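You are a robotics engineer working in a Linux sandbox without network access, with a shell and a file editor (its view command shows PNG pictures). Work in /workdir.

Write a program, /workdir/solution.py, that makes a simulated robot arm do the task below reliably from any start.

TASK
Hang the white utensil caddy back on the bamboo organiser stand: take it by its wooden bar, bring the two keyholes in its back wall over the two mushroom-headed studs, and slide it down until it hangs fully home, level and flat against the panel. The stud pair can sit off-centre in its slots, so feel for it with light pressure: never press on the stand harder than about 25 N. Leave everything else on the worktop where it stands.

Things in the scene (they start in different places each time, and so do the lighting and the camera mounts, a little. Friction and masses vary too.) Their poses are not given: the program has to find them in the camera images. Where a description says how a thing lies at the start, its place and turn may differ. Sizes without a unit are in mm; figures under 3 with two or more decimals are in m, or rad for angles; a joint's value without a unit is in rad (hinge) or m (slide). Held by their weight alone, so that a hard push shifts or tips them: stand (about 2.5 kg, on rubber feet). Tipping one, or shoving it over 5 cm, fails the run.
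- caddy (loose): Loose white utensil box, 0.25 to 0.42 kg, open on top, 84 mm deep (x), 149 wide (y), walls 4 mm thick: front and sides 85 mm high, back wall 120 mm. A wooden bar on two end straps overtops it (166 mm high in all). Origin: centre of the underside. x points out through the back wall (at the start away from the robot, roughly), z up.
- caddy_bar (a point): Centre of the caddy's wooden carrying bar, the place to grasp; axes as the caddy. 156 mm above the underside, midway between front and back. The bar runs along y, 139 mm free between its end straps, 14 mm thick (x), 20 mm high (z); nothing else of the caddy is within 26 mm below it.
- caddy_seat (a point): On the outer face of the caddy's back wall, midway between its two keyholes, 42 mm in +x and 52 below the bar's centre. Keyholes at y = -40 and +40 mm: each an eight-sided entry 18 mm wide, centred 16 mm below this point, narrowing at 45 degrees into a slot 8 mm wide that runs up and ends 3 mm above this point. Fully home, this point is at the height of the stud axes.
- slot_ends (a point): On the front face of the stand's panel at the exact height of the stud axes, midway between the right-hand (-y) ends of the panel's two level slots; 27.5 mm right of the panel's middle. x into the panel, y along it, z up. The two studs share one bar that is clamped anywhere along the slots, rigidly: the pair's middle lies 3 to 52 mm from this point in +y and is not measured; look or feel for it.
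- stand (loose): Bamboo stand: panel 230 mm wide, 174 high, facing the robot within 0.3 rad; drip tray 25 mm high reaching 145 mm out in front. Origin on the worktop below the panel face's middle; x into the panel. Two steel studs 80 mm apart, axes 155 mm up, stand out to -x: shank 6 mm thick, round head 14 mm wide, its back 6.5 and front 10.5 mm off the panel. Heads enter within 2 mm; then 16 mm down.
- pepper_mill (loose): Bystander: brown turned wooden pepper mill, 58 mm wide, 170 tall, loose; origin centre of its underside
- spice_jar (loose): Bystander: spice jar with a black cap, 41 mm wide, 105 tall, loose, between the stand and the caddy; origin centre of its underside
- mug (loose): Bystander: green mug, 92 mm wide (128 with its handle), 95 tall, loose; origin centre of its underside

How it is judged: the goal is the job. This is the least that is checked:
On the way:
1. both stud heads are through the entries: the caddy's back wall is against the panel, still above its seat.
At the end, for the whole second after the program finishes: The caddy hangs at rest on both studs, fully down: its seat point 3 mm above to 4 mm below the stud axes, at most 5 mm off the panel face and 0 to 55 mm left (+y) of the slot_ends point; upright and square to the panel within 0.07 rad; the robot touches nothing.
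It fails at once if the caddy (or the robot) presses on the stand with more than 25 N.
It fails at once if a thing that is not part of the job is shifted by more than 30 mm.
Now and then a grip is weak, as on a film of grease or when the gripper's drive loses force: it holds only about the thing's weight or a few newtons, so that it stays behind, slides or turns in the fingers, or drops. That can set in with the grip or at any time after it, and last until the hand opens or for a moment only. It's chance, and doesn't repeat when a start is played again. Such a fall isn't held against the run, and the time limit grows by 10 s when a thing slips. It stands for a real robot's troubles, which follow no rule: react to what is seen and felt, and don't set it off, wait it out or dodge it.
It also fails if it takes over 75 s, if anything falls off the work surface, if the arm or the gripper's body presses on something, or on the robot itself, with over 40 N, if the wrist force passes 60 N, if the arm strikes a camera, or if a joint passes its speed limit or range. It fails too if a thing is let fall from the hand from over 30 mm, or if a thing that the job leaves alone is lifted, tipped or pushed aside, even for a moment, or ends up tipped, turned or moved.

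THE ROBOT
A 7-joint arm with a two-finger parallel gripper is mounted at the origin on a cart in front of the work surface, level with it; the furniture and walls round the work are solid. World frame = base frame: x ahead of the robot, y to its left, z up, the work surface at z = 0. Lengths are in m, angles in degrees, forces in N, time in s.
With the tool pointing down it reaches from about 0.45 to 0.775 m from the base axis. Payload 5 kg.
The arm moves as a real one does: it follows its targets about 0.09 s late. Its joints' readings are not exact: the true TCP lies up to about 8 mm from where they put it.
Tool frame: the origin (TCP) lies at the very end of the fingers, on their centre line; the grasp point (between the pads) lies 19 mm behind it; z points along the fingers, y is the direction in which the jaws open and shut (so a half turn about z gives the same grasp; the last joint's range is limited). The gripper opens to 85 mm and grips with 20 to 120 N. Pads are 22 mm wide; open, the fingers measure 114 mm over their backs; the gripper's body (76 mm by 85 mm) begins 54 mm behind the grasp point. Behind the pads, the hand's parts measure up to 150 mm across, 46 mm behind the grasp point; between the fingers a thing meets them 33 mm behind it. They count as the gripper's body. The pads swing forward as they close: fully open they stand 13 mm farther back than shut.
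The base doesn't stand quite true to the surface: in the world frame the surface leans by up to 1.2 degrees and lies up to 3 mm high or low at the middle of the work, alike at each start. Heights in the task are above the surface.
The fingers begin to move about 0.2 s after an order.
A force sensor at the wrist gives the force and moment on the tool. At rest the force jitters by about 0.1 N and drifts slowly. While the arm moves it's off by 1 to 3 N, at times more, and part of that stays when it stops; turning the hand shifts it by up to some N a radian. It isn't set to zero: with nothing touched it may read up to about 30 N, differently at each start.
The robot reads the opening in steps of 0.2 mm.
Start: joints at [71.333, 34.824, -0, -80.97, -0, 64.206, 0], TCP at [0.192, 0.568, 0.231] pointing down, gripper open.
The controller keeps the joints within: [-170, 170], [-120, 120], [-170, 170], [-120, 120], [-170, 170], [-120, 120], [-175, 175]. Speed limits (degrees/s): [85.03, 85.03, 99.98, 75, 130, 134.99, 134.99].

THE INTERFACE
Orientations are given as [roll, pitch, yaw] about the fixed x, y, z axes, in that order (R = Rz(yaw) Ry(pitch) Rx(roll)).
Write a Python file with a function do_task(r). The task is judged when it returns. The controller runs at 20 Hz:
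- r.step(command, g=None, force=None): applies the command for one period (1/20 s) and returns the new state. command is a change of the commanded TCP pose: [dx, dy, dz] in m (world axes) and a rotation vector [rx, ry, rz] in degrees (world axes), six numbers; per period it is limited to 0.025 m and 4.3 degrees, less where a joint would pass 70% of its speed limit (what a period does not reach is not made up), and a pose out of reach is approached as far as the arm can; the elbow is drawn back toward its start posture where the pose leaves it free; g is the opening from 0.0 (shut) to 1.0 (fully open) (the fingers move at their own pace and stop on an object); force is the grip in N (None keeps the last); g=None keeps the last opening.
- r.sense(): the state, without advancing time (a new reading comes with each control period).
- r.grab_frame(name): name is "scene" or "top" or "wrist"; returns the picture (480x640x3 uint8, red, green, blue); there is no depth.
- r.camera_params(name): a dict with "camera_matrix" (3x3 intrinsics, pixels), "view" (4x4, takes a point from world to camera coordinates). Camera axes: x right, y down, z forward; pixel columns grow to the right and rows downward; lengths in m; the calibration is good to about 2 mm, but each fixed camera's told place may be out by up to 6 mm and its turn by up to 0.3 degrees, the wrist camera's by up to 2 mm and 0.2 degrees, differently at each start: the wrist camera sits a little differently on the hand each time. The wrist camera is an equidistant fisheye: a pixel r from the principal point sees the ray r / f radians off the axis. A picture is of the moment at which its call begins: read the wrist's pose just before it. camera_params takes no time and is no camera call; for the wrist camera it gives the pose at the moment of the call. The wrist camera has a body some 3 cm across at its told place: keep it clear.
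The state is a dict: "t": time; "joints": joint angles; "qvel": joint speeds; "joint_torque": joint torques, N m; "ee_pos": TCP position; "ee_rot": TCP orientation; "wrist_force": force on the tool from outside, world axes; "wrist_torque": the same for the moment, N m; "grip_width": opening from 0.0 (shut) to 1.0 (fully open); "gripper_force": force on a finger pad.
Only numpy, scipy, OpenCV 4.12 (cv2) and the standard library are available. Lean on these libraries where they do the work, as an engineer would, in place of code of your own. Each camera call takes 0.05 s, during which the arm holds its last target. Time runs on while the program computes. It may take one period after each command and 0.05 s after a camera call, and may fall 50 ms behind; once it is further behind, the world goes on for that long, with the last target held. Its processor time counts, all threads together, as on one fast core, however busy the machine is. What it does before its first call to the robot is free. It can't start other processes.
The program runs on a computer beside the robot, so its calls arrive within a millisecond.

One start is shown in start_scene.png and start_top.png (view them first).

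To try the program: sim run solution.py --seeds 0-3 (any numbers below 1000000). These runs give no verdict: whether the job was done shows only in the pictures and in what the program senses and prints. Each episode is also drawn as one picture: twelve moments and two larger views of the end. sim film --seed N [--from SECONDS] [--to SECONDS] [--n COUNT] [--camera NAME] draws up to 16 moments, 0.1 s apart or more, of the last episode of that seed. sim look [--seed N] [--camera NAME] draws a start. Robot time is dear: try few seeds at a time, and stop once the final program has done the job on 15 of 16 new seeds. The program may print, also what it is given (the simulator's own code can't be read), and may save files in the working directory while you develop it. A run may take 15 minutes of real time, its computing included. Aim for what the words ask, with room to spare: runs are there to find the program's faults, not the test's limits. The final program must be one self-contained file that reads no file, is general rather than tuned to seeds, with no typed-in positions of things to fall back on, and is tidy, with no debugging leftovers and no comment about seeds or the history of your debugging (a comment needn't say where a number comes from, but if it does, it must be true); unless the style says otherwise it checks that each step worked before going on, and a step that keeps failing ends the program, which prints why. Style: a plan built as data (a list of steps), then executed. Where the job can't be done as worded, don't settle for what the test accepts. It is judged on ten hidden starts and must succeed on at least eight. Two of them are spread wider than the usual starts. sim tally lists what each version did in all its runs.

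View /workdir/start_scene.png

View /workdir/start_top.png

```bash
cd /workdir; ls -la; sim --help; sim run --help; sim look --help; sim film --help; nproc; python3 -c "import matplotlib; print(matplotlib.__version__)"
```

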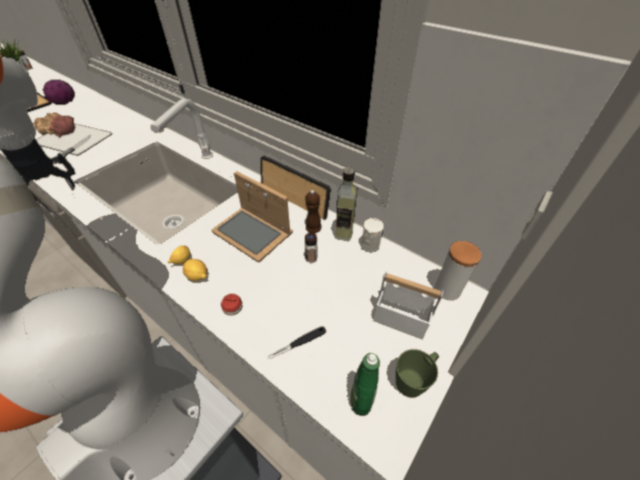

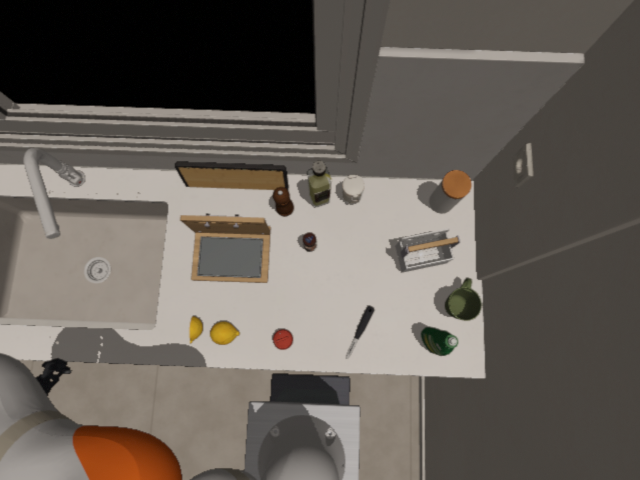

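```text
total 616
drwxr-xr-x  3 agent agent   4096 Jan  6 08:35 .
drwxr-xr-x 23 root  root    4096 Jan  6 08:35 ..
drwxr-xr-x  2 agent agent   4096 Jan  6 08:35 pics
-rw-r--r--  1 agent agent 324280 Jan  1  1970 start_scene.png
-rw-r--r--  1 agent agent 288730 Jan  1  1970 start_top.png
usage: sim [-h] {run,look,film,tally} ...

positional arguments:
  {run,look,film,tally}

options:
  -h, --help            show this help message and exit
usage: sim run [-h] [--seeds SEEDS] [--film] program

positional arguments:
  program

options:
  -h, --help     show this help message and exit
  --seeds SEEDS
  --film
usage: sim look [-h] [--seed SEED] [--camera CAMERA]

options:
  -h, --help       show this help message and exit
  --seed SEED
  --camera CAMERA
usage: sim film [-h] [--seed SEED] [--from START] [--to STOP] [--n N]
                [--camera CAMERA]

options:
  -h, --help       show this help message and exit
  --seed SEED
  --from START
  --to STOP
  --n N
  --camera CAMERA
4
Traceback (most recent call last):
  File "<string>", line 1, in <module>
    import matplotlib; print(matplotlib.__version__)
    ^^^^^^^^^^^^^^^^^
ModuleNotFoundError: No module named 'matplotlib'
```

```bash
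cd /workdir; mkdir -p dev; cat > dev/cap.py <<'E'
import numpy as np, cv2, pickle, time
def do_task(r):
    s=r.sense(); print(s)
    d={}
    for n in ['top','scene','wrist']:
        p=r.camera_params(n); d[n]=(r.grab_frame(n),p)
        print(n,p)
    import os
    k=len([f for f in os.listdir('/workdir/dev') if f.startswith('start')])
    pickle.dump(d,open('/workdir/dev/start_%d.pkl'%int(abs(d['top'][1]['view'][0][3])*1e6),'wb'))
E
sim run dev/cap.py --seeds 0-1; sim look --seed 2 --camera top;  sim look --seed 2 --camera wrist; ls pics dev
```

```text
seed 0: ran (1.45 s)
  peaks (forces smoothed over 0.04 s; joint_speed as a share of its limit): {'wrist_N': 0.02, 'joint_speed': 0.0}
  printed:
    {'t': 0.0, 'joints': array([ 7.13330952e+01,  3.48243025e+01,  2.98071063e-04, -8.09703231e+01,
           -4.42536495e-06,  6.42052361e+01,  2.89929138e-04]), 'qvel': array([-0.10253531, -0.0532618 , -0.08751721, -0.00506721,  0.03595086,
            0.16690423,  0.021066  ]), 'joint_torque': array([ 2.56186727e-01, -5.85649699e+01, -3.56918544e-01,  2.38329822e+01,
           -6.34032303e-01,  1.10888240e-02,  2.40477706e-02]), 'ee_pos': array([0.19203368, 0.56842914, 0.23132231]), 'ee_rot': array([-1.79999834e+02, -1.38334976e-04,  7.13330519e+01]), 'wrist_force': array([ 2.3090691 ,  4.3679171 , -7.31178829]), 'wrist_torque': array([ 0.10460964, -0.13675421, -0.04994494]), 'gripper_force': 0.0, 'grip_width': 0.9991100702576111}
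    top {'camera_matrix': array([[468.7218607 ,   0.        , 320.05204896],
           [  0.        , 468.7218607 , 236.64479916],
           [  0.        ,   0.        ,   1.        ]]), 'view': array([[ 2.60751473e-03, -9.99940597e-01, -1.05831636e-02,
            -2.34528410e-02],
           [-9.78326390e-01, -3.59582480e-04, -2.07068456e-01,
             6.16871521e-01],
           [ 2.07052350e-01,  1.08937223e-02, -9.78269212e-01,
             1.30374952e+00],
           [ 0.00000000e+00,  0.00000000e+00,  0.00000000e+00,
             1.00000000e+00]])}
    scene {'camera_matrix': array([[340.84328425,   0.        , 319.79886404],
           [  0.        , 340.84328425, 238.8144523 ],
           [  0.        ,   0.        ,   1.        ]]), 'view': array([[ 0.60052474, -0.79908314, -0.02891671, -0.38624301],
           [-0.58176484, -0.41182478, -0.70139149,  0.39467011],
           [ 0.5485615 ,  0.43802566, -0.71218944,  0.76504742],
           [ 0.        ,  0.        ,  0.        ,  1.        ]])}
    wrist {'camera_matrix': array([[371.64829954,   0.        , 318.24109574],
           [  0.        , 371.64829954, 240.47171387],
           [  0.        ,   0.        ,   1.        ]]), 'view': array([[ 9.46793436e-01, -3.21840571e-01,  9.14315828e-04,
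             6.14560184e-04],
           [-3.08906020e-01, -9.07937800e-01,  2.83241984e-01,
             5.38318127e-01],
           [-9.03286199e-02, -2.68454089e-01, -9.59048040e-01,
             5.48942666e-01],
           [ 0.00000000e+00,  0.00000000e+00,  0.00000000e+00,
             1.00000000e+00]])}
seed 1: ran (1.45 s)
  peaks (forces smoothed over 0.04 s; joint_speed as a share of its limit): {'wrist_N': 0.02, 'joint_speed': 0.0}
  printed:
    {'t': 0.0, 'joints': array([ 7.13332787e+01,  3.48244707e+01,  4.20905866e-05, -8.09705058e+01,
            4.74260022e-05,  6.42057216e+01, -7.28760748e-05]), 'qvel': array([-0.08787707, -0.01603513,  0.10372795,  0.0816502 ,  0.04853359,
            0.09081654,  0.04978415]), 'joint_torque': array([ 2.59709501e-01, -5.85387571e+01, -3.44317104e-01,  2.38641855e+01,
           -6.10682289e-01,  2.11563689e-02,  2.36373489e-02]), 'ee_pos': array([0.19203261, 0.56842484, 0.2313194 ]), 'ee_rot': array([-1.79999933e+02,  6.98095201e-04,  7.13333655e+01]), 'wrist_force': array([ 0.63108451, -4.21405295, -1.88679227]), 'wrist_torque': array([-0.04419558,  0.00959759, -0.04757057]), 'gripper_force': 0.0, 'grip_width': 0.9991100702576111}
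    top {'camera_matrix': array([[468.7218607 ,   0.        , 320.05204896],
           [  0.        , 468.7218607 , 236.64479916],
           [  0.        ,   0.        ,   1.        ]]), 'view': array([[-0.01900185, -0.9997712 , -0.00982232, -0.02798221],
           [-0.98292629,  0.02047818, -0.18285663,  0.58441376],
           [ 0.18301594,  0.00618   , -0.98309052,  1.31390809],
           [ 0.        ,  0.        ,  0.        ,  1.        ]])}
    scene {'camera_matrix': array([[340.84328425,   0.        , 319.79886404],
           [  0.        , 340.84328425, 238.8144523 ],
           [  0.        ,   0.        ,   1.        ]]), 'view': array([[ 0.60990591, -0.79243413, -0.00793283, -0.39572673],
           [-0.56124282, -0.42485645, -0.7102841 ,  0.41377767],
           [ 0.55948305,  0.43765871, -0.70387042,  0.74276379],
           [ 0.        ,  0.        ,  0.        ,  1.        ]])}
    wrist {'camera_matrix': array([[371.64829954,   0.        , 318.24109574],
           [  0.        , 371.64829954, 240.47171387],
           [  0.        ,   0.        ,   1.        ]]), 'view': array([[ 9.46793436e-01, -3.21840571e-01,  9.14315828e-04,
             6.14432082e-04],
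           [-3.08906020e-01, -9.07937800e-01,  2.83241984e-01,
             5.38318366e-01],
           [-9.03286199e-02, -2.68454089e-01, -9.59048040e-01,
             5.48941684e-01],
           [ 0.00000000e+00,  0.00000000e+00,  0.00000000e+00,
             1.00000000e+00]])}
2 run
picture: /workdir/pics/look_1.png
picture: /workdir/pics/look_2.png
dev:
cap.py
start_23452.pkl
start_27982.pkl

pics:
look_1.png
look_2.png
```

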